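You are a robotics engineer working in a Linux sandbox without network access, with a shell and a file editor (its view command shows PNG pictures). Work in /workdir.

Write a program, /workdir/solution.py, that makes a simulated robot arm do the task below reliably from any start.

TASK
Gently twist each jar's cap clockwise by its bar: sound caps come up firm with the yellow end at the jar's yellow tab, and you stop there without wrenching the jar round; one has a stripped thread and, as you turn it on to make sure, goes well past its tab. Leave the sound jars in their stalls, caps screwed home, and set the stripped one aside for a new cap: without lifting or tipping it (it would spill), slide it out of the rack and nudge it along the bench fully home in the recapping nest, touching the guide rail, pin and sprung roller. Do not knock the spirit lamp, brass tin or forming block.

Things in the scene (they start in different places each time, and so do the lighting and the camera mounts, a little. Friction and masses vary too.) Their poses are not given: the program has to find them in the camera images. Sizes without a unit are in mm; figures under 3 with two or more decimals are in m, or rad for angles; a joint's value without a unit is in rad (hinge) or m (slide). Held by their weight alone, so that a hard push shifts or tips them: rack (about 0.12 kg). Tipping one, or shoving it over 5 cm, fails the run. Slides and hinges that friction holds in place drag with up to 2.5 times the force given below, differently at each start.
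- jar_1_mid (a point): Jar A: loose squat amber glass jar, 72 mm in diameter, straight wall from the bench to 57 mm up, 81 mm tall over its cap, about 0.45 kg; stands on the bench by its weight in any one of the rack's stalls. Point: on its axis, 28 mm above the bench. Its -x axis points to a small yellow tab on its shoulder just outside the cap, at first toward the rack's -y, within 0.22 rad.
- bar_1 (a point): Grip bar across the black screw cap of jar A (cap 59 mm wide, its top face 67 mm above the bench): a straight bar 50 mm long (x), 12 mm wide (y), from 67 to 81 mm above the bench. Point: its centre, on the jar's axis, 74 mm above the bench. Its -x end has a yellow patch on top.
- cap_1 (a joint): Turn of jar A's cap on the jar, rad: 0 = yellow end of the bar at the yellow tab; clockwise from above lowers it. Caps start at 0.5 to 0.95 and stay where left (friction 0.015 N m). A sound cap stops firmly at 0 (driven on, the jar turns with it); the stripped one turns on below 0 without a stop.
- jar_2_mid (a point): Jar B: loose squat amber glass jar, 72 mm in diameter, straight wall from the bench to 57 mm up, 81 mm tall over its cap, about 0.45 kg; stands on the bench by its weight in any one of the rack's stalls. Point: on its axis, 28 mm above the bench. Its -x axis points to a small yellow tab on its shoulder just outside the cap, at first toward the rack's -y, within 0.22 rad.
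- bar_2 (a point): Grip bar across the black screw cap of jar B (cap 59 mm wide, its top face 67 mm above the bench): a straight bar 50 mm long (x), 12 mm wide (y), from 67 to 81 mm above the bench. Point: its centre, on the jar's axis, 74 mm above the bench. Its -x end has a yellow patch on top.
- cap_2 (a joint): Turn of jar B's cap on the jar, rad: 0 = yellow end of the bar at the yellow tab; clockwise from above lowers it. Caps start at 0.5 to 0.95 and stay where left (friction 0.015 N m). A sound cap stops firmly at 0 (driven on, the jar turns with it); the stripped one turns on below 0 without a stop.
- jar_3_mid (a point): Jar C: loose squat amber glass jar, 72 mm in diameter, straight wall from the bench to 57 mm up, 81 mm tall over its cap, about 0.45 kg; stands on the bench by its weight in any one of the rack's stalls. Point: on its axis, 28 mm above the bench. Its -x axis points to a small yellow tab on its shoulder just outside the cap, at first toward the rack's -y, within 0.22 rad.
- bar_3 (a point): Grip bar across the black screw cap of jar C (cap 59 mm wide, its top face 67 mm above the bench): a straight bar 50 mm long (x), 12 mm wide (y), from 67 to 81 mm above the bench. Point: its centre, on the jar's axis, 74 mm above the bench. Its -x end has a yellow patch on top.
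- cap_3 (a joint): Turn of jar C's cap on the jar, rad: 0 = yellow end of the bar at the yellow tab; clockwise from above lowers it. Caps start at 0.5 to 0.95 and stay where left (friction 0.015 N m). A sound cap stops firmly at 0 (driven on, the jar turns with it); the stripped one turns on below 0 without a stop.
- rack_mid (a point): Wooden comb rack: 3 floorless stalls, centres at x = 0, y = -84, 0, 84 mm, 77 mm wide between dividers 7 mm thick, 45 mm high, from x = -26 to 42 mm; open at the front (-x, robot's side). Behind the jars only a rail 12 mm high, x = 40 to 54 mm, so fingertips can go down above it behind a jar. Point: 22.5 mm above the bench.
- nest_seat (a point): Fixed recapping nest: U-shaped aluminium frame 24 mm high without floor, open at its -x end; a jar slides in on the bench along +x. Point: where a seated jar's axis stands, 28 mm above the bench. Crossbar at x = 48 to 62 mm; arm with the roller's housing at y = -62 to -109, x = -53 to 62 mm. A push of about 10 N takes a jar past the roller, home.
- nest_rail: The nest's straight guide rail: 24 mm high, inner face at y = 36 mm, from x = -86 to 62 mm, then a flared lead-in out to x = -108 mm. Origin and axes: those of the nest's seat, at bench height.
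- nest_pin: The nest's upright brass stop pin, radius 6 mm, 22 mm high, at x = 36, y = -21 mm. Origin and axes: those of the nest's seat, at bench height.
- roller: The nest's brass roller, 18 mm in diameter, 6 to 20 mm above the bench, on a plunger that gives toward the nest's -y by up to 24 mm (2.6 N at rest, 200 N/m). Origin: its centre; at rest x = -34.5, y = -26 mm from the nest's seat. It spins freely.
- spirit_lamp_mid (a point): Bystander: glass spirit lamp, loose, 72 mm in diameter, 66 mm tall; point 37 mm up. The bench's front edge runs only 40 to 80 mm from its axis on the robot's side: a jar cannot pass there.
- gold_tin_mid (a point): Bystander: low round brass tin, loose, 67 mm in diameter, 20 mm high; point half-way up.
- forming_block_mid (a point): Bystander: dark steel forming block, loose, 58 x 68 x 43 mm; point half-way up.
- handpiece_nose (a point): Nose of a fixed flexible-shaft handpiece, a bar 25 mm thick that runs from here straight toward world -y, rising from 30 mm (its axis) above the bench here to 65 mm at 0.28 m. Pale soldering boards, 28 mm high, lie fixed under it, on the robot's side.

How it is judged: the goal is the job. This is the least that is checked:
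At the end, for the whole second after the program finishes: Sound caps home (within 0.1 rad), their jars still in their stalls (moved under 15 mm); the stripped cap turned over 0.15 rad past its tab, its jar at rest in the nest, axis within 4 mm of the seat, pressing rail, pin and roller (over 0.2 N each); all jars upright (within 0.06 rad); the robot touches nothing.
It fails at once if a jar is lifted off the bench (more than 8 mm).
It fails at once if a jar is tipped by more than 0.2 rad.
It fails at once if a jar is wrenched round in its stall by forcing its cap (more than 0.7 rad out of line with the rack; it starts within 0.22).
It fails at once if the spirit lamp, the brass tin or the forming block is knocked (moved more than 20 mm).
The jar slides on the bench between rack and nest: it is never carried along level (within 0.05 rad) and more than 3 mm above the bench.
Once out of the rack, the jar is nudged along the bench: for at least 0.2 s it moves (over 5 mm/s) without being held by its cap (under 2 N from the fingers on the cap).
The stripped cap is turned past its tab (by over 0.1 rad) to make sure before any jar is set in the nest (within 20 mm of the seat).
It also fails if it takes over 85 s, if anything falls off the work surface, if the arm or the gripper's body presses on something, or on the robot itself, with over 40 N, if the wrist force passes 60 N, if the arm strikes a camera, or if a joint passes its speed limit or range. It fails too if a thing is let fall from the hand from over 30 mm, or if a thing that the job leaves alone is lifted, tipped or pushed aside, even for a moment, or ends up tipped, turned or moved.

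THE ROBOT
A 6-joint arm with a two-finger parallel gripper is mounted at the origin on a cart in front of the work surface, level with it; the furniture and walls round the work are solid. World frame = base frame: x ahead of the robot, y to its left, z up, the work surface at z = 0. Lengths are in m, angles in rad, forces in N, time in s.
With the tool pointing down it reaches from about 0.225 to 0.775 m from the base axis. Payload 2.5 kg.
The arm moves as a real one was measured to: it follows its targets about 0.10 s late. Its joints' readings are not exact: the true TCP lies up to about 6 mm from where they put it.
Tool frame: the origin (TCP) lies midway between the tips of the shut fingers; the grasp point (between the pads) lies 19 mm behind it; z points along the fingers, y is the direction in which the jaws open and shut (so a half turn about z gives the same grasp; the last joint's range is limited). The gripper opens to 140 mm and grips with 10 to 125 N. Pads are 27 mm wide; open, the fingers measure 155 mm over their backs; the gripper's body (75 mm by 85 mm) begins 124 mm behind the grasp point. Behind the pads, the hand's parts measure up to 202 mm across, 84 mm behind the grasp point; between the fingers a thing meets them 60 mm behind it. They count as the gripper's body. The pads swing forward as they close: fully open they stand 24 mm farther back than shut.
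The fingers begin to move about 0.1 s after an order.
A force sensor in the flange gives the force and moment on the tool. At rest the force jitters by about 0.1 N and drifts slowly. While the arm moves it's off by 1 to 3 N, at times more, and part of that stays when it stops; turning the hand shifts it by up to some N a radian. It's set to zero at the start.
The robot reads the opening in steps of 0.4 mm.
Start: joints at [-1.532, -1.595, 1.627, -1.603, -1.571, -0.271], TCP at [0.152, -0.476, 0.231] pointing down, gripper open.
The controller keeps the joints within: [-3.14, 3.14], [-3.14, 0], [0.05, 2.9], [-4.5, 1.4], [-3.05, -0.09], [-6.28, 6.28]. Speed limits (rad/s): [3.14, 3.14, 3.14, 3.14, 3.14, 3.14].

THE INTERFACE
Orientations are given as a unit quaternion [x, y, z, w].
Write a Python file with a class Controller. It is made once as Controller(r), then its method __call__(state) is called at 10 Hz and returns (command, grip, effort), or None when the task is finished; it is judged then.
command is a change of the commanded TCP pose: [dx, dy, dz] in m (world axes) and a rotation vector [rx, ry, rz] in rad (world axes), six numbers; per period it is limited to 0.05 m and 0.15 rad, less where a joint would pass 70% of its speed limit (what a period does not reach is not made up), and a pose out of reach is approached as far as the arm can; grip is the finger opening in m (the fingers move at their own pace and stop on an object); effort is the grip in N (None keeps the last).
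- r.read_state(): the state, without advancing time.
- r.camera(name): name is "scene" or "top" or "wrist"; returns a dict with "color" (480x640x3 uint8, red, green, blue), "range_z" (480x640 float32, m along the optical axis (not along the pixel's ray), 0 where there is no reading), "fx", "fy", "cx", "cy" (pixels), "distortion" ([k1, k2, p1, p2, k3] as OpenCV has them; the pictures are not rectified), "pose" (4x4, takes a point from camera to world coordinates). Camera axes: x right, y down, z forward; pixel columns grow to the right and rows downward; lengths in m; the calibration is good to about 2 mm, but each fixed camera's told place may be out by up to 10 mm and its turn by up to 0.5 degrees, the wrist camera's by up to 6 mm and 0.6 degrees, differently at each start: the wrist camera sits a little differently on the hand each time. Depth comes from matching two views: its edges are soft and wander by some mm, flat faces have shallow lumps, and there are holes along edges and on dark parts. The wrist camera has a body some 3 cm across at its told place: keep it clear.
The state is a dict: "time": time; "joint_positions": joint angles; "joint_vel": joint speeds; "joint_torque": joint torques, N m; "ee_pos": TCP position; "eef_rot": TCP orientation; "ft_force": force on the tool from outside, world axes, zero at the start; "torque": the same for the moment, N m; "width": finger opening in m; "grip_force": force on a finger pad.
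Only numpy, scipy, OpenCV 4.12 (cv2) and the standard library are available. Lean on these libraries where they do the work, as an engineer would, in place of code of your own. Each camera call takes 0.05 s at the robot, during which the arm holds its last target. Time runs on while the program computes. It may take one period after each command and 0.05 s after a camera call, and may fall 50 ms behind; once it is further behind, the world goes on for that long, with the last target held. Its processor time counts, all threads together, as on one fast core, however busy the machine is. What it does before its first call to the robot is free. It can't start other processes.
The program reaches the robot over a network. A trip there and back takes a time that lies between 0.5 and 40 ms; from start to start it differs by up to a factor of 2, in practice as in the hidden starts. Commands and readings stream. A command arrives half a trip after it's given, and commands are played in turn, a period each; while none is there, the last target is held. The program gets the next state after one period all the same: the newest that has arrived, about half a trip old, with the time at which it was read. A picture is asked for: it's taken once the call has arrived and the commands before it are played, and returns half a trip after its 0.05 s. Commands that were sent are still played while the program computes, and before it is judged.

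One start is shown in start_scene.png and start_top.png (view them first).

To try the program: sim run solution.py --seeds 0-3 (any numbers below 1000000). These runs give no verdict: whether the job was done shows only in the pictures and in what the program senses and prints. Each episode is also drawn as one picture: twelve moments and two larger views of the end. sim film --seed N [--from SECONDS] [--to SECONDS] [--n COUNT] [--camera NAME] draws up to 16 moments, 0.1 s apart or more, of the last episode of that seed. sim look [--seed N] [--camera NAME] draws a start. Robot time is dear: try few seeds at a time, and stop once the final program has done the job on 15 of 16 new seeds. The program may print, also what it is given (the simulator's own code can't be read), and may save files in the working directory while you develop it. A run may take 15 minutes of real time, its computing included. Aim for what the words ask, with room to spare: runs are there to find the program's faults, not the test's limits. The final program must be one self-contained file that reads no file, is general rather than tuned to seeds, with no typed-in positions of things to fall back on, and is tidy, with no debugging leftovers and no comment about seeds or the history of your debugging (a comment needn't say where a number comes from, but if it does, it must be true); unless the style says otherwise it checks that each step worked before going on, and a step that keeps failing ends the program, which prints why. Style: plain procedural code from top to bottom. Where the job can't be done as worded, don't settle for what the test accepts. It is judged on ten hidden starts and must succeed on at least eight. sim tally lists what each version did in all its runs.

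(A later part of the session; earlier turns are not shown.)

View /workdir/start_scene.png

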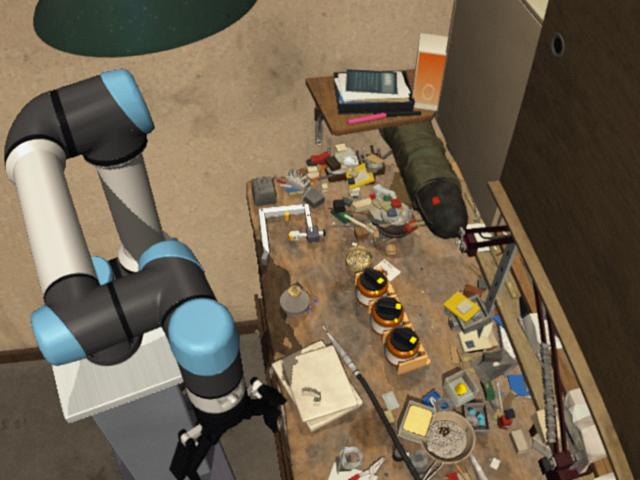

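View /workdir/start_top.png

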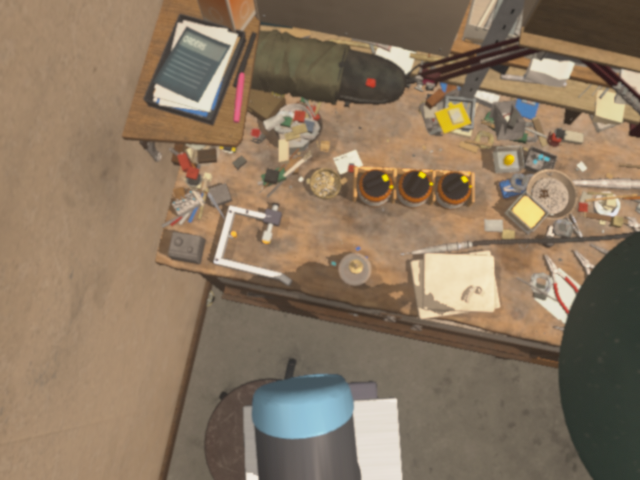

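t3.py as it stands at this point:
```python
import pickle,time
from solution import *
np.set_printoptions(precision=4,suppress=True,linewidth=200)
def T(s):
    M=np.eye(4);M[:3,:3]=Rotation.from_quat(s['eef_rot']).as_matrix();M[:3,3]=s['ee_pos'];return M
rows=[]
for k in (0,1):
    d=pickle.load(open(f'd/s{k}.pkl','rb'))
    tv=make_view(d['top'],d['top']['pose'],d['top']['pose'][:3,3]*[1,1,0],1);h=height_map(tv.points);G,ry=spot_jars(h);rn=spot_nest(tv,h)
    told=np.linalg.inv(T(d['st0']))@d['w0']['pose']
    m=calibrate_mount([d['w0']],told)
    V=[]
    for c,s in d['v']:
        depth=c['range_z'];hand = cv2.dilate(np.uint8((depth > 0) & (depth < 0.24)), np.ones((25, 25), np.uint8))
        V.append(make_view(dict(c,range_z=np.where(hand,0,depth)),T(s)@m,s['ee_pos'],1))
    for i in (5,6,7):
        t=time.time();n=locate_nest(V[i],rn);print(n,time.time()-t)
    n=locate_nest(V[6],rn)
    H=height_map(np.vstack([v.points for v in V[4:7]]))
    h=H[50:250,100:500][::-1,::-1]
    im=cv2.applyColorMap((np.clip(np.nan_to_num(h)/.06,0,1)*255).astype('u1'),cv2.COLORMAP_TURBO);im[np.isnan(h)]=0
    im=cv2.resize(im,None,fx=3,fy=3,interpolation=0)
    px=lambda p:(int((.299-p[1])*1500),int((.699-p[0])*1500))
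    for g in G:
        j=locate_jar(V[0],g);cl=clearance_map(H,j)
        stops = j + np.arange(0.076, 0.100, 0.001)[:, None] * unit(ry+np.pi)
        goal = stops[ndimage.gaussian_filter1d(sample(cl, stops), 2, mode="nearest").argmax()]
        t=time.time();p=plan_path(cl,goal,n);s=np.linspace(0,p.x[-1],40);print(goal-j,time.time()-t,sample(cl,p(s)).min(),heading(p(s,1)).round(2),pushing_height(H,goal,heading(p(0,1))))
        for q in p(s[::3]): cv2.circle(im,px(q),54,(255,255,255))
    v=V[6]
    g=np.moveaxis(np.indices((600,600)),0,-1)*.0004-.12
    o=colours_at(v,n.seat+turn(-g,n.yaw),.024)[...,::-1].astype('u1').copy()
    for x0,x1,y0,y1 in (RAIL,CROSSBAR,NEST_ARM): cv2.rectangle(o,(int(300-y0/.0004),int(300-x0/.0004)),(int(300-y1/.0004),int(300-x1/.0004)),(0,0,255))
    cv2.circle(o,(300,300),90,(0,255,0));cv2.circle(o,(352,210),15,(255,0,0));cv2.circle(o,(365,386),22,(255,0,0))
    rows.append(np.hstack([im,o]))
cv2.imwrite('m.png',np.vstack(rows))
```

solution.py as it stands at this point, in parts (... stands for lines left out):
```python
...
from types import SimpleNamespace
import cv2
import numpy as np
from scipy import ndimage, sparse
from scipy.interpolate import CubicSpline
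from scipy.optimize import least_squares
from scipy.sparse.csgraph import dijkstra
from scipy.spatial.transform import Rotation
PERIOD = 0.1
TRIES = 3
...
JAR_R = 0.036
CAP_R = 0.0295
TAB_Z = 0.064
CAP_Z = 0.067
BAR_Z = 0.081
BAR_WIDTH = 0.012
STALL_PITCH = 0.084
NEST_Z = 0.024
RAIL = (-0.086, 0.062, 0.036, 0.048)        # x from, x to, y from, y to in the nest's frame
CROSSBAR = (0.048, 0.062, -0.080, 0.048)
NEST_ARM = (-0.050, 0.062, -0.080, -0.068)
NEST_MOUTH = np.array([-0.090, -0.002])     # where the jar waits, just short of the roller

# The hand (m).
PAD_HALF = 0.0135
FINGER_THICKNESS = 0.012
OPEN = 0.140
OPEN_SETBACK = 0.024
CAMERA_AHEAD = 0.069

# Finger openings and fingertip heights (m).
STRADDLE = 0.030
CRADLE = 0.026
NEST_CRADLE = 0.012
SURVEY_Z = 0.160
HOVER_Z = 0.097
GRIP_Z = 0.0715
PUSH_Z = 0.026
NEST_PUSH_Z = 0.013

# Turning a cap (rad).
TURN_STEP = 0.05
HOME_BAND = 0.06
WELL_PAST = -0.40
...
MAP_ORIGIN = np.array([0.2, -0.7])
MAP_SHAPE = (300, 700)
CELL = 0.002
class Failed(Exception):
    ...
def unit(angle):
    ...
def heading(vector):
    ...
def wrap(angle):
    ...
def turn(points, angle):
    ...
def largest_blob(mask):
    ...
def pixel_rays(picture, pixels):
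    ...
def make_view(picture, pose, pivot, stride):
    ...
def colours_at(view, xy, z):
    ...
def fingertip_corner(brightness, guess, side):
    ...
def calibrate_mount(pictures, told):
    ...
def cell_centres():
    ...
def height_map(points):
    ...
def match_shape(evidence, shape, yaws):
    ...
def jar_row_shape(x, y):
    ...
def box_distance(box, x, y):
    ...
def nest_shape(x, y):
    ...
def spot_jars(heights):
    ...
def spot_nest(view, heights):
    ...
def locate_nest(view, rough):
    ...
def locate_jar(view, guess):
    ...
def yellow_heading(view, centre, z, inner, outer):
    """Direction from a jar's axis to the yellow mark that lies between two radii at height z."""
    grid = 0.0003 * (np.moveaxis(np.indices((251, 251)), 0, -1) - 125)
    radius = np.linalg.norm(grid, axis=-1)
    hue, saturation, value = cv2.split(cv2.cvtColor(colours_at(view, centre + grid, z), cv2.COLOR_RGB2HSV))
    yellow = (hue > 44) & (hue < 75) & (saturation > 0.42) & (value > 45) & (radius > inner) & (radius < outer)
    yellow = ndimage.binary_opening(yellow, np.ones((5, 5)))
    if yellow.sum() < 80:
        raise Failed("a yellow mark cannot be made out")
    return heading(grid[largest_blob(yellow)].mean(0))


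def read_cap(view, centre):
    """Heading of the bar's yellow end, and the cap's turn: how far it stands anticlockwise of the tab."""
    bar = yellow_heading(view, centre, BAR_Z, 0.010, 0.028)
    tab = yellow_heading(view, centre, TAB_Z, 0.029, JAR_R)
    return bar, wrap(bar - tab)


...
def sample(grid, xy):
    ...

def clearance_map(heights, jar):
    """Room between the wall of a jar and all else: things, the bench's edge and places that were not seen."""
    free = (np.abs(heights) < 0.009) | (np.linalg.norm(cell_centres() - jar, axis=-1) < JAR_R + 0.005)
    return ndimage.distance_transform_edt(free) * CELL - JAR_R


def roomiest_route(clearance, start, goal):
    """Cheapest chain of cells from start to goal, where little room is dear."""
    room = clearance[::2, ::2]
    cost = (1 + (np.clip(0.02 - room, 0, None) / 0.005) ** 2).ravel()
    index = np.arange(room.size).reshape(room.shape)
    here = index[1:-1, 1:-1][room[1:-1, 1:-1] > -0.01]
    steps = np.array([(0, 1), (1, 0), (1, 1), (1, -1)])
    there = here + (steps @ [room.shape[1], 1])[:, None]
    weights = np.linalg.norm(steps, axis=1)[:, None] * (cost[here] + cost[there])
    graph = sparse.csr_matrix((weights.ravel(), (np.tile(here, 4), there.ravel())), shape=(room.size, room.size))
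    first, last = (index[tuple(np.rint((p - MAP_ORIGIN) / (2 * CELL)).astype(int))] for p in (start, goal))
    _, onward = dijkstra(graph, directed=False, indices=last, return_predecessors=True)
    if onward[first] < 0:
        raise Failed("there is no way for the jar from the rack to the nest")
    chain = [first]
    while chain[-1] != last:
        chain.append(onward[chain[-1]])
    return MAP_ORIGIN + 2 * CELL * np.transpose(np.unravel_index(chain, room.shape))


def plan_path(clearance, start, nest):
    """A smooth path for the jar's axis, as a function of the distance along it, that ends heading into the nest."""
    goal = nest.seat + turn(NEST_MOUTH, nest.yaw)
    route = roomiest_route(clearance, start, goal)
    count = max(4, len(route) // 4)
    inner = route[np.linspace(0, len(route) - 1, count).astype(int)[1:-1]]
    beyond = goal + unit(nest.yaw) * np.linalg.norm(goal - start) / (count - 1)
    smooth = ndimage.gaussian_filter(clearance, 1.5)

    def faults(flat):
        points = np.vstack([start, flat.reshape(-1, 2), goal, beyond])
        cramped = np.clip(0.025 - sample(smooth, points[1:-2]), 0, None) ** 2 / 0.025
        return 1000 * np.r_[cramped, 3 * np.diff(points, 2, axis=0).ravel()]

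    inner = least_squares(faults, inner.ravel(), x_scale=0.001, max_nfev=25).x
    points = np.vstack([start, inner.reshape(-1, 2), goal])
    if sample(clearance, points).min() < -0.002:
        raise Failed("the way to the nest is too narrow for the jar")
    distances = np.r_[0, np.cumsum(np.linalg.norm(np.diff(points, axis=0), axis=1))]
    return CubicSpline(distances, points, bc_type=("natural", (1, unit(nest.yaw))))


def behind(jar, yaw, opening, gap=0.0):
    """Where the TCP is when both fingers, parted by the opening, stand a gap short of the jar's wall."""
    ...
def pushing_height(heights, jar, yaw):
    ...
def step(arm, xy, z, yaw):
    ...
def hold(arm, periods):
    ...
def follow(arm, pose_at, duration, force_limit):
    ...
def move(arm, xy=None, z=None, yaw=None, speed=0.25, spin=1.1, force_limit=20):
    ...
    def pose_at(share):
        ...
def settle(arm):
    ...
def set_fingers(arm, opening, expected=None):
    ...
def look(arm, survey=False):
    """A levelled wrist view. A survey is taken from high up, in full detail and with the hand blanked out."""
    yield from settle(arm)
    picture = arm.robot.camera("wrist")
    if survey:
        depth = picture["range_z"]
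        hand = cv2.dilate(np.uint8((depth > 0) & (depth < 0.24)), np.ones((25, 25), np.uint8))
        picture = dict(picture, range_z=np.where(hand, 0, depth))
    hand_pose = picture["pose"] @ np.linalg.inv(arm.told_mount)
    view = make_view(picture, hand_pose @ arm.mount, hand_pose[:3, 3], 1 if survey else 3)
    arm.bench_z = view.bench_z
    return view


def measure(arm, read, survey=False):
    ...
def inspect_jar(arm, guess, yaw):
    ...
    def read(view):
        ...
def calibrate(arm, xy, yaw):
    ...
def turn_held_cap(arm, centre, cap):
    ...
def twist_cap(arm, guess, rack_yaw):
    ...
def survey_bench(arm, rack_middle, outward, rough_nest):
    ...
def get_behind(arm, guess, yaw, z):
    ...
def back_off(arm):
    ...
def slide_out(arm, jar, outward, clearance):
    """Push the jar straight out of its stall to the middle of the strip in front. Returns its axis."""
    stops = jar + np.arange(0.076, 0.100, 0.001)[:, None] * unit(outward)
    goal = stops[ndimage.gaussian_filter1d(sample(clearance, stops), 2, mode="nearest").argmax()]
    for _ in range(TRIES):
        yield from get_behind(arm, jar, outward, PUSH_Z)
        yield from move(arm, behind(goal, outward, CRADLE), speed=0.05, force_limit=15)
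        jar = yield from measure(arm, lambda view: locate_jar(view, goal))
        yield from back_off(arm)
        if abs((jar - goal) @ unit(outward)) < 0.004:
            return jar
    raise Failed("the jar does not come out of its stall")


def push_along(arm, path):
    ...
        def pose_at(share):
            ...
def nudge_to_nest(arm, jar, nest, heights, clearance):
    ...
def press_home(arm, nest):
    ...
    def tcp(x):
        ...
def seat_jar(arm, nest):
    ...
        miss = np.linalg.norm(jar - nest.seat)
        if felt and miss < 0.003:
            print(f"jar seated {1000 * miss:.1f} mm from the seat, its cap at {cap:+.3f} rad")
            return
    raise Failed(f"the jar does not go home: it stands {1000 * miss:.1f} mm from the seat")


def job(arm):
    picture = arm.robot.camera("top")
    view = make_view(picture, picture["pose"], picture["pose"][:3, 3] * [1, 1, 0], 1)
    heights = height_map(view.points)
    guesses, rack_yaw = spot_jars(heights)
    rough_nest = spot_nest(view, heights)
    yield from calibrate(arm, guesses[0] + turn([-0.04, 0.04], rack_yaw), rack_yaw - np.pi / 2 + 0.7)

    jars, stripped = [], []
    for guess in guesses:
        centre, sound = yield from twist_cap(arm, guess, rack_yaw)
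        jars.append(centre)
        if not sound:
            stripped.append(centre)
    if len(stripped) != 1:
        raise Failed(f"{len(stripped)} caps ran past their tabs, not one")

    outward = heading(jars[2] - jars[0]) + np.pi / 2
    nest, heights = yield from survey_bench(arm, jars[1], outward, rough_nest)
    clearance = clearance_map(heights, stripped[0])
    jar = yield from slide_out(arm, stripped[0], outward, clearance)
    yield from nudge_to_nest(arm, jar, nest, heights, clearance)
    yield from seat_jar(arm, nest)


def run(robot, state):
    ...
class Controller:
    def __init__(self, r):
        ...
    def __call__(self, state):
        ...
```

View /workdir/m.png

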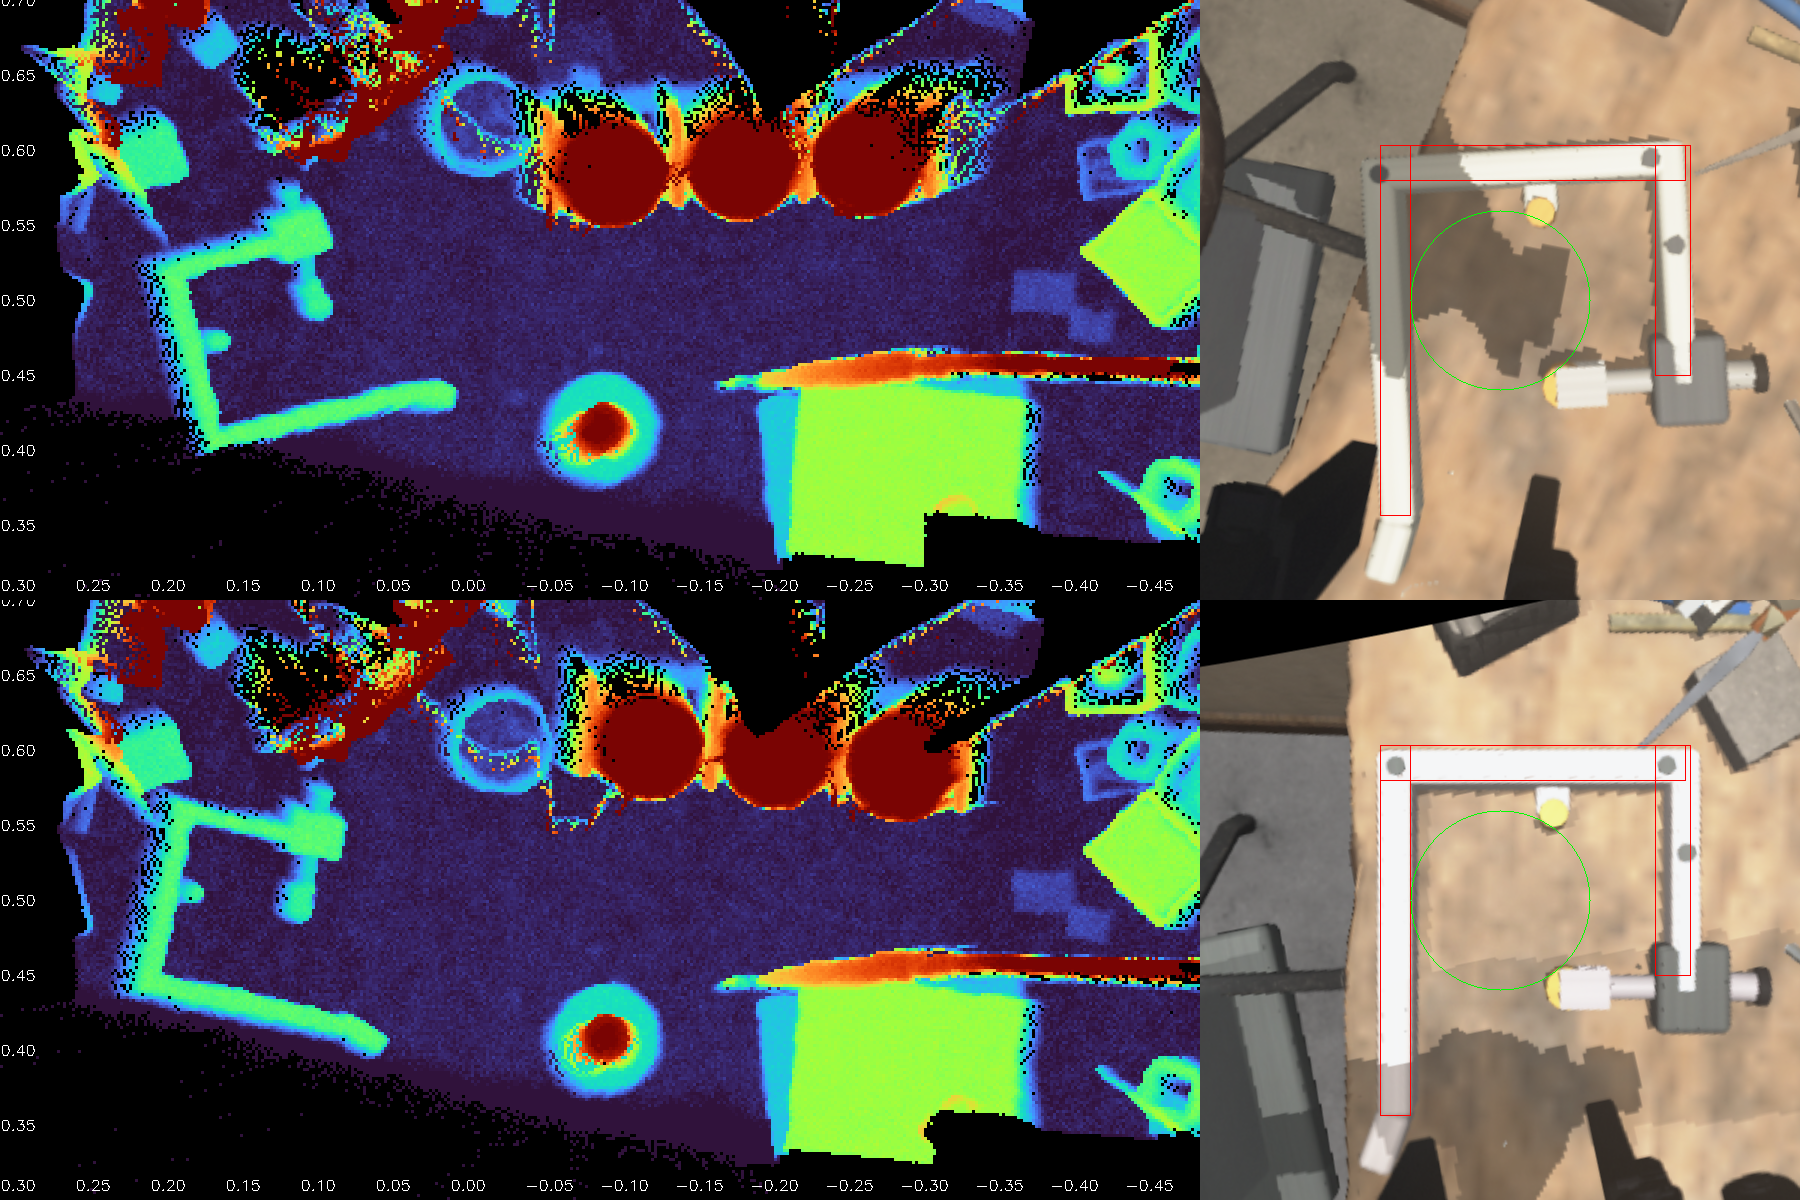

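```bash
cd /workdir; python3 - <<'E'
s=open('solution.py').read()
s=s.replace('''    smooth = ndimage.gaussian_filter(clearance, 1.5)
''','''    smooth = ndimage.gaussian_filter(clearance, 1.5)
    shyness = np.clip(np.linalg.norm(inner - goal, axis=1) / 0.08, 0, 1) ** 2     # the goal itself is by the rail
''')
s=s.replace("cramped = np.clip(0.025","cramped = shyness * np.clip(0.025").replace("3 * np.diff(points, 2","4 * np.diff(points, 2")
s=s.replace('''    stops = jar + np.arange(0.076, 0.100, 0.001)[:, None] * unit(outward)
    goal = stops[ndimage.gaussian_filter1d(sample(clearance, stops), 2, mode="nearest").argmax()]
''','''    goal = stall_exit(clearance, jar, outward)
''')
s=s.replace('''def roomiest_route(''','''def stall_exit(clearance, jar, outward):
    """The place straight in front of the jar's stall with the most room to set off along the rack."""
    stops = jar + np.arange(0.074, 0.098, 0.001)[:, None] * unit(outward)
    along = np.arange(-0.02, STALL_PITCH, 0.004)[:, None] * unit(outward - np.pi / 2)
    room = sample(clearance, stops[:, None] + along).min(1)
    return stops[ndimage.gaussian_filter1d(np.minimum(room, 0.015), 2, mode="nearest").argmax()]


def roomiest_route(''')
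open('solution.py','w').write(s)
s=open('t3.py').read()
s=s.replace("j=locate_jar(V[0],g)","j=locate_jar(V[0 if g is not G[2] else 3],g)")
import re
s=re.sub(r"        stops = .*\n        goal = .*\n","        goal=stall_exit(cl,j,ry+np.pi)\n",s).replace("sample(cl,p(s)).min(),heading(p(s,1)).round(2)","sample(cl,p(s[:-6])).min().round(4),heading(p(s[::3],1)).round(2)")
open('t3.py','w').write(s)
E
python3 t3.py
```

View /workdir/m.png

```text
namespace(seat=array([0.4591, 0.1118]), yaw=np.float64(1.8132804759615389)) 0.1139214038848877
namespace(seat=array([0.4609, 0.1129]), yaw=np.float64(1.8115717971800704)) 0.1138460636138916
namespace(seat=array([0.4616, 0.1126]), yaw=np.float64(1.8251548738369612)) 0.10802531242370605
[-0.082 -0.   ] 0.03181600570678711 0.0093 [1.59 1.63 1.67 1.67 1.64 1.6  1.58 1.57 1.6  1.64 1.68 1.73 1.77 1.81] 0.026
[-0.088 -0.   ] 0.025867462158203125 0.0093 [1.58 1.58 1.58 1.58 1.58 1.58 1.59 1.62 1.65 1.69 1.72 1.75 1.78 1.81] 0.026
[-0.079 -0.   ] 0.009377479553222656 0.0039 [1.66 1.66 1.67 1.68 1.69 1.7  1.71 1.72 1.74 1.75 1.77 1.78 1.79 1.81] 0.026
namespace(seat=array([0.4734, 0.1367]), yaw=np.float64(1.3586921716008162)) 0.11119604110717773
namespace(seat=array([0.4747, 0.1379]), yaw=np.float64(1.3676314750636462)) 0.11148810386657715
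namespace(seat=array([0.4755, 0.1382]), yaw=np.float64(1.3567815135798735)) 0.1070241928100586
[-0.0776  0.0078] 0.03721022605895996 0.0084 [1.56 1.58 1.6  1.61 1.62 1.65 1.71 1.78 1.87 1.94 1.94 1.86 1.68 1.37] 0.026
[-0.0886  0.0089] 0.02093815803527832 0.0143 [1.62 1.62 1.64 1.67 1.71 1.77 1.84 1.9  1.93 1.93 1.88 1.79 1.65 1.37] 0.026
[-0.0975  0.0098] 0.012307405471801758 0.0134 [1.87 1.87 1.88 1.9  1.92 1.93 1.93 1.92 1.89 1.84 1.77 1.67 1.6  1.37] 0.026
```

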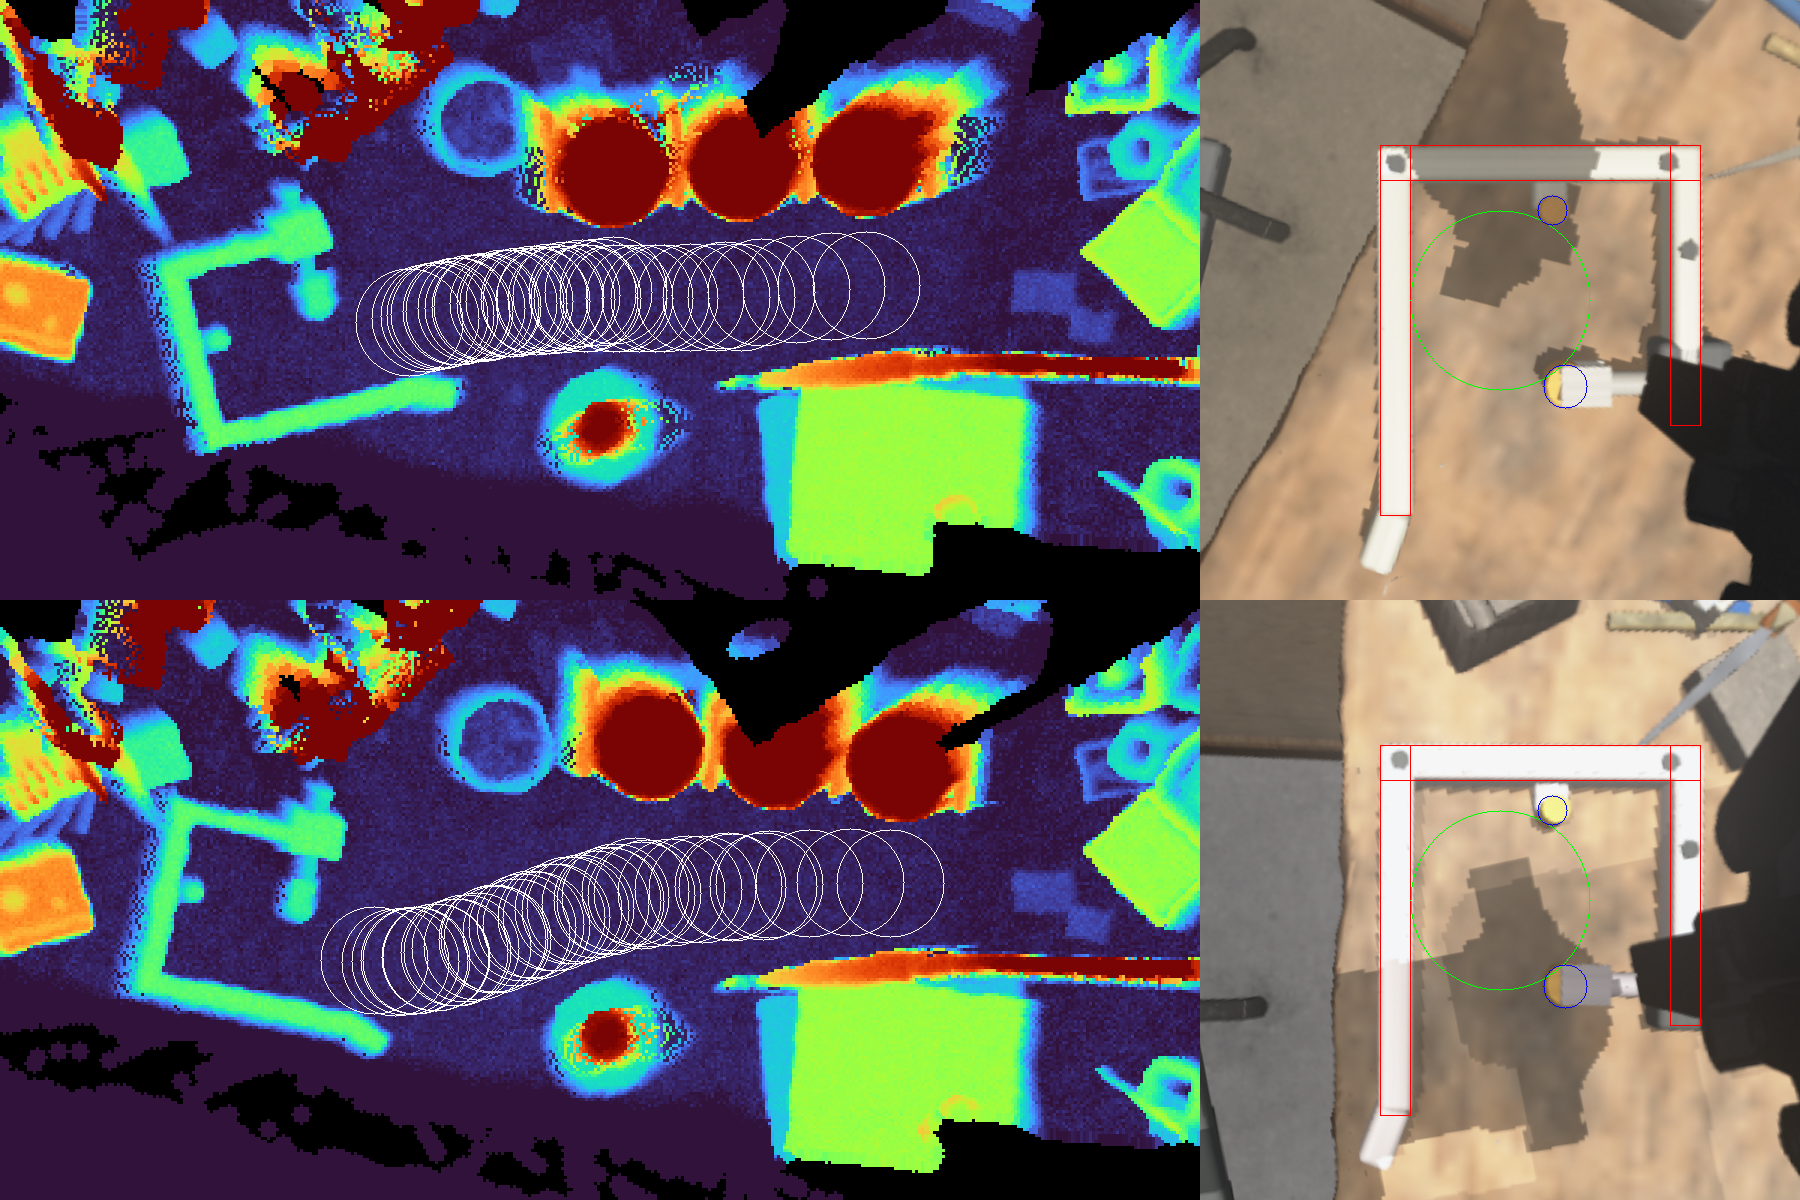

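```bash
cd /workdir; python3 - <<'E'
s=open('solution.py').read()
s=s.replace("NEST_MOUTH = np.array([-0.090, -0.002])","NEST_MOUTH = np.array([-0.090, -0.003])")
s=s.replace('''    inner = least_squares(faults, inner.ravel(), x_scale=0.001, max_nfev=25).x
    points = np.vstack([start, inner.reshape(-1, 2), goal])
    if sample(clearance, points).min() < -0.002:
        raise Failed("the way to the nest is too narrow for the jar")
''','''    inner = least_squares(faults, inner.ravel(), x_scale=0.001, max_nfev=25).x.reshape(-1, 2)
    if (shyness * sample(clearance, inner)).min() < -0.003:
        raise Failed("the way to the nest is too narrow for the jar")
    points = np.vstack([start, inner, goal])
''')
open('solution.py','w').write(s)
open('touch.py','w').write(s+'''
def job(arm):
    yield from calibrate(arm, np.array([.54,-.2]), -.9)
    print(arm.mount[:3,3]-arm.told_mount[:3,3])
    arm.opening=0.012
    yield from move(arm,np.array([.5,-.15]),.07)
    yield from look(arm); print(arm.bench_z)
    yield from move(arm,z=.012,speed=.08)
    yield from settle(arm)
    f0=arm.state['ft_force']
    for z in np.arange(.012,-.01,-.0003):
        yield from step(arm,arm.target[:2],z,arm.yaw)
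        f=arm.state['ft_force']-f0
        if z<.003 or f[2]>2: print(round(z,4),round(arm.state['ee_pos'][2]-arm.bench_z,4),f.round(1))
        if f[2]>8: break
    for i in range(4):
        yield from hold(arm,1);print(round(arm.state['ee_pos'][2]-arm.bench_z,4),(arm.state['ft_force']-f0).round(1))
    yield from move(arm,z=.05,force_limit=99)
''')
E
sim run touch.py --seeds 1-2
```

```text
seed 1: ran (10.26 s)
  peaks (forces smoothed over 0.04 s; joint_speed as a share of its limit): {'wrist_N': 15.63, 'joint_speed': 0.19}
  printed:
    [0.00323152 0.00465256 0.00246858]
    -0.006849164831475938
    0.003 0.0034 [-1.9  1.2  5.7]
    0.0027 0.0033 [-4.   2.5 11.4]
    0.0033 [-5.5  2.9 14.4]
    0.0033 [-5.3  2.9 14.3]
    0.0033 [-5.6  3.  14.4]
    0.0033 [-5.5  2.8 14.2]
    done
seed 2: ran (10.76 s)
  peaks (forces smoothed over 0.04 s; joint_speed as a share of its limit): {'wrist_N': 12.84, 'joint_speed': 0.19}
  printed:
    [ 0.00497401 -0.00122891  0.00040453]
    -0.004930438855416215
    0.0027 0.003 [-0.6  0.   0.3]
    0.0024 0.0027 [-0.6  0.2  0.2]
    0.0021 0.0024 [-0.7  0.1  0. ]
    0.0018 0.0021 [-0.9  0.1  0. ]
    0.0015 0.0018 [-0.2  0.1  0. ]
    0.0012 0.0015 [-1.1  0.2  2.5]
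    0.0009 0.0014 [-3.9  1.7  9. ]
    0.0014 [-5.3  2.5 11.8]
    0.0014 [-5.2  2.4 11.8]
    0.0014 [-5.3  2.5 11.8]
    0.0014 [-5.3  2.4 11.8]
    done
seed 1 drawn, picture: /workdir/pics/film_5_1.png
seed 2 drawn, picture: /workdir/pics/film_5_2.png
2 run
```

```bash
cd /workdir; python3 - <<'E'
s=open('solution.py').read()
s=s.replace("CAMERA_AHEAD = 0.069\n","CAMERA_AHEAD = 0.069\nTIP_REACH = 0.0025                          # the fingertips touch this much sooner than the wrist camera expects\n")
s=s.replace("arm.bench_z = view.bench_z","arm.bench_z = view.bench_z + TIP_REACH").replace("GRIP_Z = 0.0715","GRIP_Z = 0.0725").replace("HOVER_Z = 0.097","HOVER_Z = 0.095")
open('solution.py','w').write(s)
E
cat solution.py wrapper.txt > dev.py; sim run dev.py --seeds 1
```

```text
seed 1: stopped at 53.13 s: the program stopped with an error, or used up its computing time (53.13 s, 0.42 s of it while the program computed)
  peaks (forces smoothed over 0.04 s; joint_speed as a share of its limit): {'wrist_N': 16.46, 'joint_speed': 0.4}
  printed:
    Traceback (most recent call last):
      File "/workdir/dev.py", line 721, in __call__
        pickle.dump(REC,open(f,'wb'))
        ~~~~~~~~~~~^^^^^^^^^^^^^^^^^^
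    OSError: [Errno 27] File too large
      2.6 calibrate_mount [0.003  0.0048 0.002 ]
      3.2 locate_jar (array([ 0.5902, -0.2779]), array([10.2, -9.9]), np.float64(-0.0068))
      3.2 read_cap bar -0.970 cap 0.604 tab -1.574
      6.3 read_cap bar -1.523 cap 0.092 tab -1.614
      6.8 read_cap bar -1.573 cap 0.043 tab -1.616
      7.2 read_cap bar -1.618 cap 0.007 tab -1.624
      7.7 read_cap bar -1.670 cap 0.007 tab -1.677
      8.8 locate_jar (array([ 0.591 , -0.2781]), array([ 0.7, -0.1]), np.float64(-0.0068))
      8.8 read_cap bar -1.665 cap 0.007 tab -1.671
    cap sound, left at +0.007 rad; its jar moved 0.8 mm
      10.3 locate_jar (array([ 0.5889, -0.1949]), array([  8.9, -10.9]), np.float64(-0.0067))
      10.3 read_cap bar -0.708 cap 0.846 tab -1.554
      13.7 read_cap bar -1.500 cap 0.098 tab -1.598
      14.2 read_cap bar -1.547 cap 0.050 tab -1.598
      14.6 read_cap bar -1.596 cap 0.011 tab -1.607
      15.1 read_cap bar -1.648 cap 0.009 tab -1.657
      16.2 locate_jar (array([ 0.5896, -0.1947]), array([0.8, 0.1]), np.float64(-0.0068))
      16.2 read_cap bar -1.642 cap 0.009 tab -1.651
    cap sound, left at +0.009 rad; its jar moved 0.8 mm
      17.7 locate_jar (array([ 0.5857, -0.1097]), array([ 5.7, -9.7]), np.float64(-0.0067))
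      17.7 read_cap bar -0.888 cap 0.627 tab -1.515
      20.9 read_cap bar -1.467 cap 0.087 tab -1.553
      21.4 read_cap bar -1.517 cap 0.036 tab -1.553
      21.8 read_cap bar -1.563 cap -0.012 tab -1.551
      22.3 read_cap bar -1.616 cap -0.065 tab -1.550
      22.7 read_cap bar -1.664 cap -0.111 tab -1.554
      23.2 read_cap bar -1.713 cap -0.158 tab -1.555
      24.3 read_cap bar -2.000 cap -0.440 tab -1.559
      25.5 locate_jar (array([ 0.5865, -0.1101]), array([ 0.9, -0.3]), np.float64(-0.0068))
      25.5 read_cap bar -1.998 cap -0.439 tab -1.559
    cap stripped, left at -0.439 rad; its jar moved 0.9 mm
      27.2 locate_nest (namespace(seat=array([0.4615, 0.1115]), yaw=np.float64(1.8131544131524695)), namespace(seat=array([0.46 , 0.124]), yaw=np.float64(1.7584073464102108)))
      30.6 locate_jar (array([ 0.5858, -0.1106]), array([-0.7, -0.5]), np.float64(-0.0067))
      34.3 locate_jar (array([ 0.506 , -0.1121]), array([0.4, 0.1]), np.float64(-0.0061))
      35.6 plan_path (np.float64(0.138), np.float64(0.0023))
      35.6 pushing_height 0.026
      37.6 locate_jar (array([ 0.5059, -0.1113]), array([-0.1,  0.8]), np.float64(-0.0067))
      42.5 locate_jar (array([0.4862, 0.0242]), array([ 0.2, -0.6]), np.float64(-0.0061))
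      51.4 locate_jar (array([0.4608, 0.1138]), array([-0.7,  2.3]), np.float64(-0.0067))
      51.6 locate_jar (array([0.4608, 0.1138]), array([-0.7,  2.3]), np.float64(-0.0066))
      51.9 locate_jar (array([0.4608, 0.1138]), array([-0.7,  2.3]), np.float64(-0.0067))
    stopped: a yellow mark cannot be made out
    d/r0.pkl
seed 1 drawn, picture: /workdir/pics/film_6_1.png
1 run
```

View /workdir/pics/film_6_1.png

```bash
cd /workdir; ls -la d; sim film --seed 1 --from 42 --to 53 --n 16 --camera wrist
```

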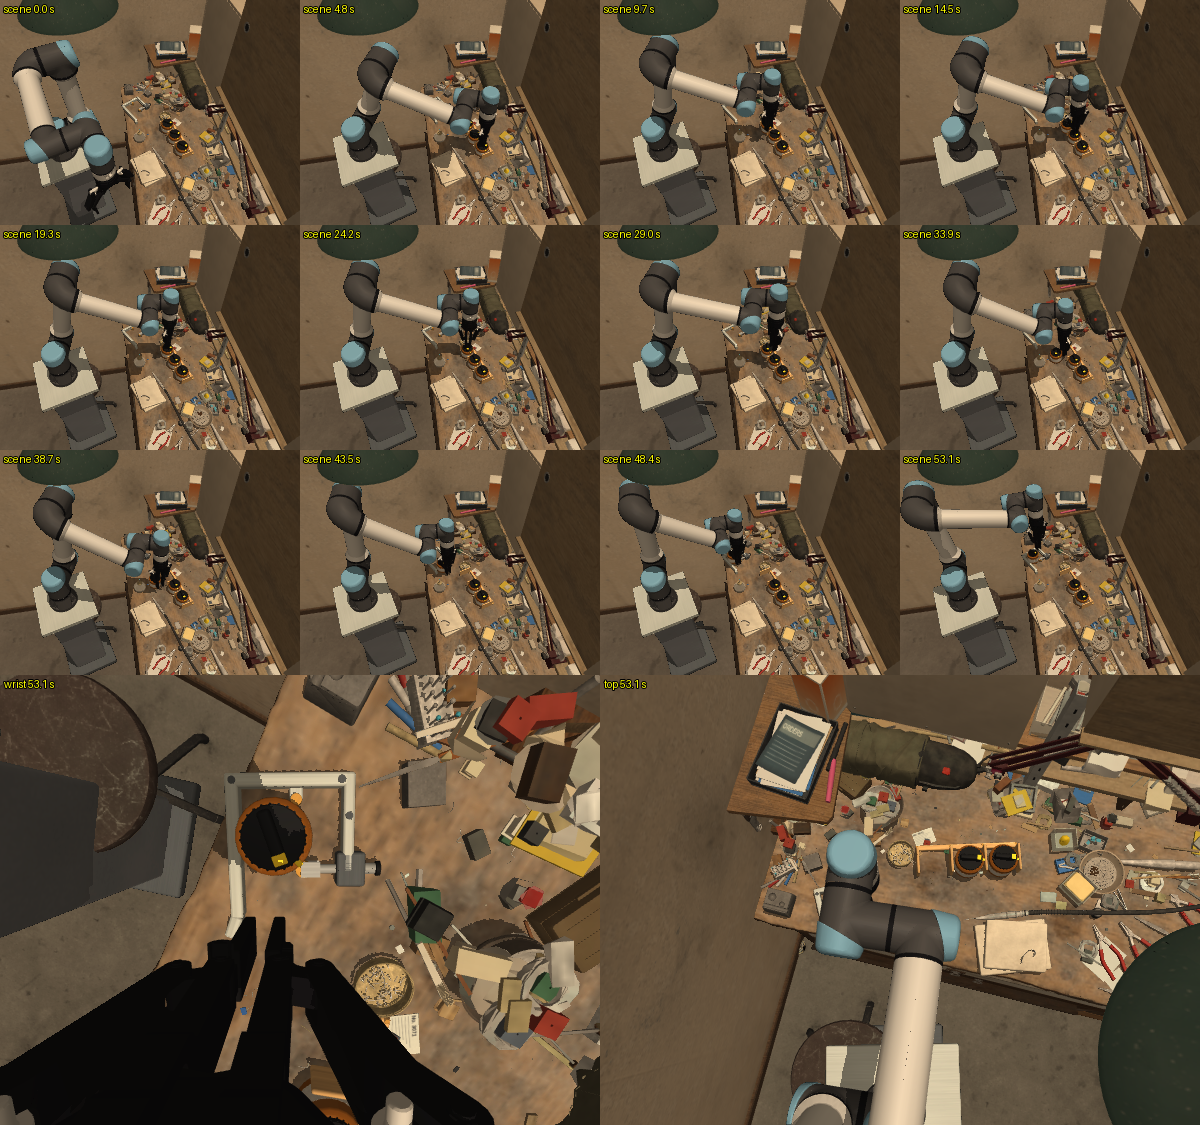

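```text
total 118248
drwxr-xr-x 2 agent agent     4096 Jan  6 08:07 .
drwxr-xr-x 4 agent agent     4096 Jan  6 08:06 ..
-rw-r--r-- 1 agent agent 67108864 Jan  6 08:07 r0.pkl
-rw-r--r-- 1 agent agent 23754035 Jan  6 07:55 s0.pkl
-rw-r--r-- 1 agent agent 23754035 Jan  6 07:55 s1.pkl
-rw-r--r-- 1 agent agent  6453202 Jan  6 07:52 start.pkl
picture: /workdir/pics/part_0_1.png
```

View /workdir/pics/part_0_1.png

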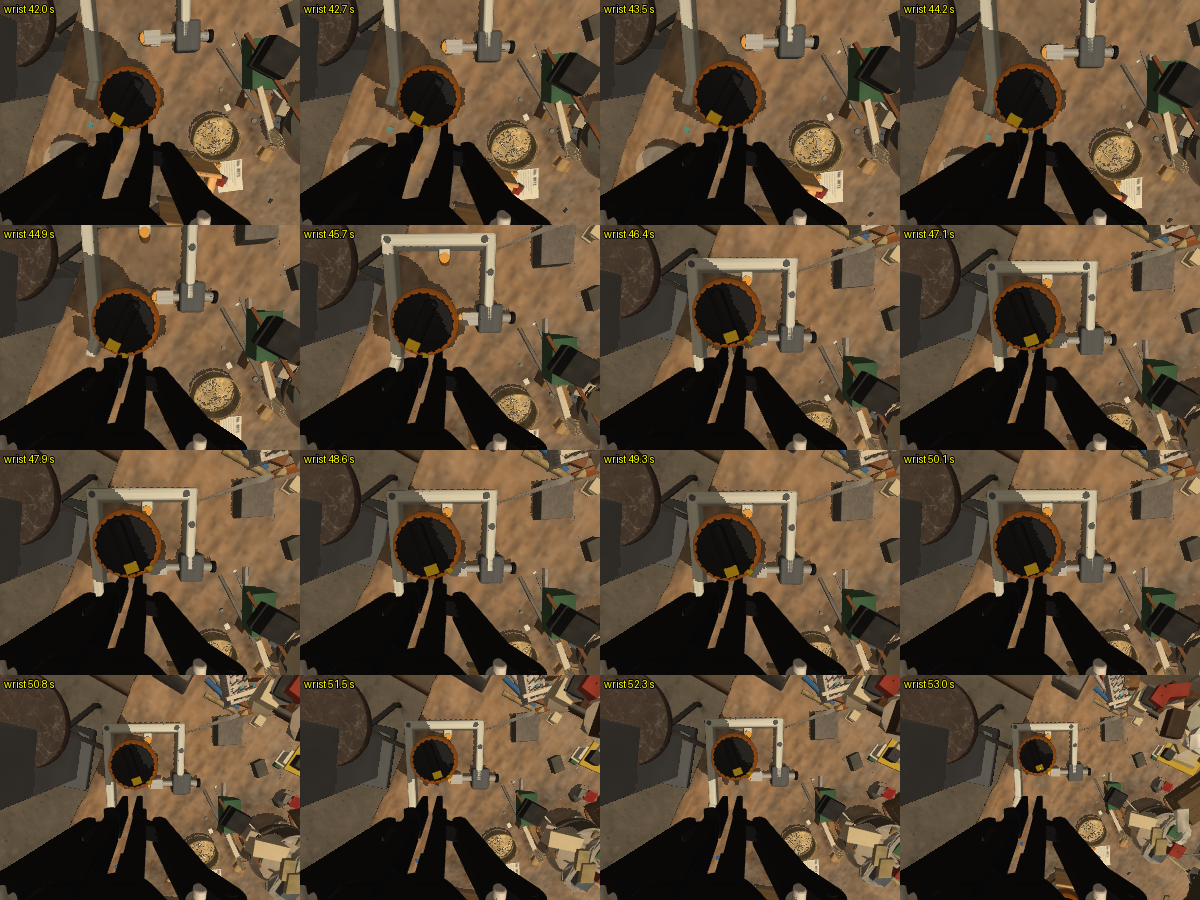

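```bash
cd /workdir; rm d/r0.pkl; python3 - <<'E'
s=open('solution.py').read()
s=s.replace("(hue > 44)","(hue > 37)").replace("TAB_Z, 0.029, JAR_R)","TAB_Z, 0.029, 0.035)")
open('solution.py','w').write(s)
s=open('wrapper.txt').read()
s=s.replace("REC['pics'].append((NOW[0],n,c))","REC['pics'].append((NOW[0],n,dict(c,range_z=np.uint16(c['range_z']*1e4))))")
s=s.replace("REC['ev']=[(t,n,a if n!='calibrate_mount' else None,o) for t,n,a,o in REC['ev']]","REC['ev']=[(t,n,a if n not in('calibrate_mount','pushing_height','plan_path') else None,o) for t,n,a,o in REC['ev']]")
s=s.replace("f='d/r%d.pkl'%len([f for f in os.listdir('d') if f[0]=='r']); print(f)\n            pickle.dump(REC,open(f,'wb'))",
"f='d/r%d'%int(abs(REC['ev'][1][3][1])*1e6); print(f)\n            P=REC.pop('pics');pickle.dump(REC,open(f+'.pkl','wb'));pickle.dump(P[:25],open(f+'.a','wb'));pickle.dump(P[25:],open(f+'.b','wb'))")
open('wrapper.txt','w').write(s)
E
cat solution.py wrapper.txt > dev.py; sim run dev.py --seeds 2-4
```

```text
seed 2: ran (68.72 s, 0.47 s of it while the program computed)
  peaks (forces smoothed over 0.04 s; joint_speed as a share of its limit): {'wrist_N': 15.78, 'joint_speed': 0.45}
  printed:
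      2.7 calibrate_mount [ 0.005  -0.0011  0.0003]
      3.2 locate_jar (array([ 0.577 , -0.3134]), array([-6.6,  2.2]), np.float64(-0.005))
      3.2 read_cap bar -1.011 cap 0.590 tab -1.601
      6.3 read_cap bar -1.587 cap 0.043 tab -1.630
      6.8 read_cap bar -1.636 cap -0.006 tab -1.631
      7.2 read_cap bar -1.665 cap -0.003 tab -1.662
      8.3 locate_jar (array([ 0.5775, -0.3134]), array([0.6, 0. ]), np.float64(-0.0051))
      8.3 read_cap bar -1.646 cap 0.007 tab -1.653
    cap sound, left at +0.007 rad; its jar moved 0.6 mm
      9.7 locate_jar (array([ 0.5841, -0.23  ]), array([-7.9,  2. ]), np.float64(-0.005))
      9.7 read_cap bar -1.045 cap 0.806 tab -1.852
      13.0 read_cap bar -1.826 cap 0.073 tab -1.898
      13.4 read_cap bar -1.875 cap 0.021 tab -1.897
      13.9 read_cap bar -1.913 cap 0.001 tab -1.914
      14.3 read_cap bar -1.961 cap 0.002 tab -1.963
      15.5 locate_jar (array([ 0.5848, -0.2304]), array([ 0.6, -0.4]), np.float64(-0.0051))
      15.5 read_cap bar -1.949 cap 0.004 tab -1.953
    cap sound, left at +0.004 rad; its jar moved 0.8 mm
      17.0 locate_jar (array([ 0.5933, -0.1468]), array([-7.1,  1.6]), np.float64(-0.005))
      17.0 read_cap bar -1.134 cap 0.675 tab -1.808
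      20.2 read_cap bar -1.786 cap 0.066 tab -1.852
      20.6 read_cap bar -1.833 cap 0.018 tab -1.852
      21.1 read_cap bar -1.884 cap -0.037 tab -1.847
      21.5 read_cap bar -1.934 cap -0.084 tab -1.850
      22.0 read_cap bar -1.986 cap -0.132 tab -1.854
      23.2 read_cap bar -2.303 cap -0.440 tab -1.863
      24.4 locate_jar (array([ 0.5936, -0.1473]), array([ 0.3, -0.4]), np.float64(-0.0051))
      24.4 read_cap bar -2.267 cap -0.429 tab -1.838
    cap stripped, left at -0.429 rad; its jar moved 0.5 mm
      25.9 locate_nest (namespace(seat=array([0.4641, 0.1128]), yaw=np.float64(1.7114258637329358)), namespace(seat=array([0.476, 0.116]), yaw=np.float64(1.6584073464102111)))
      29.2 locate_jar (array([ 0.5931, -0.1472]), array([-0.5,  0.1]), np.float64(-0.0051))
      33.3 locate_jar (array([ 0.4982, -0.1376]), array([0.1, 0.4]), np.float64(-0.0048))
      34.5 plan_path (np.float64(0.163), np.float64(0.0037))
      34.5 pushing_height 0.026
      36.4 locate_jar (array([ 0.4987, -0.1369]), array([0.5, 0.6]), np.float64(-0.0049))
      40.3 locate_jar (array([ 0.4907, -0.0567]), array([ 0.2, -0.1]), np.float64(-0.0049))
      42.4 locate_jar (array([0.4798, 0.0239]), array([ 0.2, -0.2]), np.float64(-0.0048))
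      51.5 locate_jar (array([0.4632, 0.1158]), array([-0.9,  3. ]), np.float64(-0.005))
      51.5 read_cap bar -1.342 cap -0.446 tab -0.896
      58.8 locate_jar (array([0.4632, 0.1158]), array([-0.9,  3. ]), np.float64(-0.0049))
      58.8 read_cap bar -1.340 cap -0.445 tab -0.894
      66.2 locate_jar (array([0.4632, 0.1158]), array([-0.9,  3. ]), np.float64(-0.005))
      66.2 read_cap bar -1.340 cap -0.445 tab -0.894
    stopped: the jar does not go home: it stands 3.1 mm from the seat
    d/r313400
seed 3: ran (28.57 s, 0.53 s of it while the program computed)
  peaks (forces smoothed over 0.04 s; joint_speed as a share of its limit): {'wrist_N': 3.48, 'joint_speed': 0.29}
  printed:
      2.7 calibrate_mount [0.0004 0.0007 0.0036]
      3.3 locate_jar (array([ 0.5782, -0.3176]), array([-5.8, 14.4]), np.float64(-0.0045))
      3.3 read_cap bar -0.748 cap 0.640 tab -1.388
      6.3 read_cap bar -1.368 cap 0.042 tab -1.410
      6.8 read_cap bar -1.417 cap -0.007 tab -1.409
      7.2 read_cap bar -1.447 cap -0.000 tab -1.447
      8.4 locate_jar (array([ 0.5787, -0.3174]), array([0.6, 0.2]), np.float64(-0.0045))
      8.4 read_cap bar -1.435 cap 0.006 tab -1.442
    cap sound, left at +0.006 rad; its jar moved 0.6 mm
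      9.6 locate_jar (array([ 0.583 , -0.2344]), array([-1. , 13.6]), np.float64(-0.0044))
      9.6 read_cap bar -0.764 cap 0.815 tab -1.579
      12.9 read_cap bar -1.555 cap 0.048 tab -1.603
      13.3 read_cap bar -1.602 cap -0.002 tab -1.600
      13.8 read_cap bar -1.656 cap -0.061 tab -1.595
      14.2 read_cap bar -1.706 cap -0.105 tab -1.601
      14.7 read_cap bar -1.753 cap -0.150 tab -1.603
      16.0 read_cap bar -2.048 cap -0.440 tab -1.608
      17.1 locate_jar (array([ 0.5832, -0.2352]), array([ 0.2, -0.8]), np.float64(-0.0045))
      17.1 read_cap bar -1.749 cap -0.218 tab -1.532
      19.4 read_cap bar -1.770 cap -0.189 tab -1.582
      20.5 read_cap bar -2.033 cap -0.445 tab -1.588
      21.7 locate_jar (array([ 0.5837, -0.2354]), array([ 0.5, -0.3]), np.float64(-0.0045))
      21.7 read_cap bar -1.776 cap -0.255 tab -1.521
      23.8 read_cap bar -1.798 cap -0.230 tab -1.568
      24.9 read_cap bar -2.019 cap -0.448 tab -1.571
      26.0 locate_jar (array([ 0.5841, -0.2356]), array([ 0.5, -0.2]), np.float64(-0.0045))
      26.0 read_cap bar -1.792 cap -0.283 tab -1.509
    stopped: a cap does not stay as it was turned: it stands at -0.28 rad
    d/r317625
seed 4: ran (53.66 s, 0.62 s of it while the program computed)
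  peaks (forces smoothed over 0.04 s; joint_speed as a share of its limit): {'wrist_N': 15.3, 'joint_speed': 0.45}
  printed:
      2.7 calibrate_mount [-0.001   0.0007 -0.0023]
      3.2 locate_jar (array([ 0.5869, -0.3016]), array([7.3, 2. ]), np.float64(-0.0068))
      3.2 read_cap bar -0.885 cap 0.921 tab -1.806
      6.7 read_cap bar -1.755 cap 0.080 tab -1.835
      7.1 read_cap bar -1.804 cap 0.030 tab -1.834
      7.6 read_cap bar -1.847 cap 0.010 tab -1.858
      8.0 read_cap bar -1.898 cap 0.009 tab -1.907
      9.2 locate_jar (array([ 0.5879, -0.3019]), array([ 0.9, -0.4]), np.float64(-0.0068))
      9.2 read_cap bar -1.910 cap 0.003 tab -1.914
    cap sound, left at +0.003 rad; its jar moved 1.0 mm
      10.7 locate_jar (array([ 0.5966, -0.218 ]), array([8.6, 2. ]), np.float64(-0.0067))
      10.7 read_cap bar -0.944 cap 0.775 tab -1.719
      14.1 read_cap bar -1.667 cap 0.076 tab -1.743
      14.5 read_cap bar -1.715 cap 0.027 tab -1.742
      15.0 read_cap bar -1.759 cap 0.010 tab -1.769
      16.1 locate_jar (array([ 0.5976, -0.2183]), array([ 1. , -0.3]), np.float64(-0.0069))
      16.1 read_cap bar -1.775 cap 0.001 tab -1.776
    cap sound, left at +0.001 rad; its jar moved 1.0 mm
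      17.6 locate_jar (array([ 0.6036, -0.1341]), array([7.2, 2.3]), np.float64(-0.0067))
      17.6 read_cap bar -1.093 cap 0.584 tab -1.677
      20.6 read_cap bar -1.620 cap 0.074 tab -1.694
      21.1 read_cap bar -1.669 cap 0.023 tab -1.693
      21.5 read_cap bar -1.717 cap -0.027 tab -1.690
      22.0 read_cap bar -1.767 cap -0.078 tab -1.689
      22.4 read_cap bar -1.815 cap -0.124 tab -1.692
      23.7 read_cap bar -2.143 cap -0.445 tab -1.698
      24.8 locate_jar (array([ 0.6045, -0.1349]), array([ 1. , -0.8]), np.float64(-0.0068))
      24.8 read_cap bar -2.155 cap -0.457 tab -1.698
    cap stripped, left at -0.457 rad; its jar moved 1.3 mm
      26.5 locate_nest (namespace(seat=array([0.4759, 0.1364]), yaw=np.float64(1.3644488450188714)), namespace(seat=array([0.472, 0.14 ]), yaw=np.float64(1.3584073464102104)))
      30.0 locate_jar (array([ 0.6038, -0.1355]), array([-0.7, -0.6]), np.float64(-0.0068))
      34.1 locate_jar (array([ 0.5076, -0.1253]), array([ 0.6, -0.1]), np.float64(-0.0063))
      35.4 plan_path (np.float64(0.181), np.float64(0.0024))
      35.4 pushing_height 0.026
      37.1 locate_jar (array([ 0.5074, -0.1249]), array([-0.3,  0.3]), np.float64(-0.0067))
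      41.1 locate_jar (array([ 0.4763, -0.0411]), array([ 0.1, -0.7]), np.float64(-0.0064))
      43.5 locate_jar (array([0.4587, 0.0478]), array([-1.7,  0.1]), np.float64(-0.0063))
      52.3 locate_jar (array([0.4755, 0.1392]), array([-0.4,  2.8]), np.float64(-0.0065))
      52.3 read_cap bar -1.816 cap -0.456 tab -1.360
    jar seated 2.8 mm from the seat, its cap at -0.456 rad
    done
    d/r301574
seed 2 drawn, picture: /workdir/pics/film_9_2.png
seed 3 drawn, picture: /workdir/pics/film_9_3.png
seed 4 drawn, picture: /workdir/pics/film_9_4.png
3 run
```

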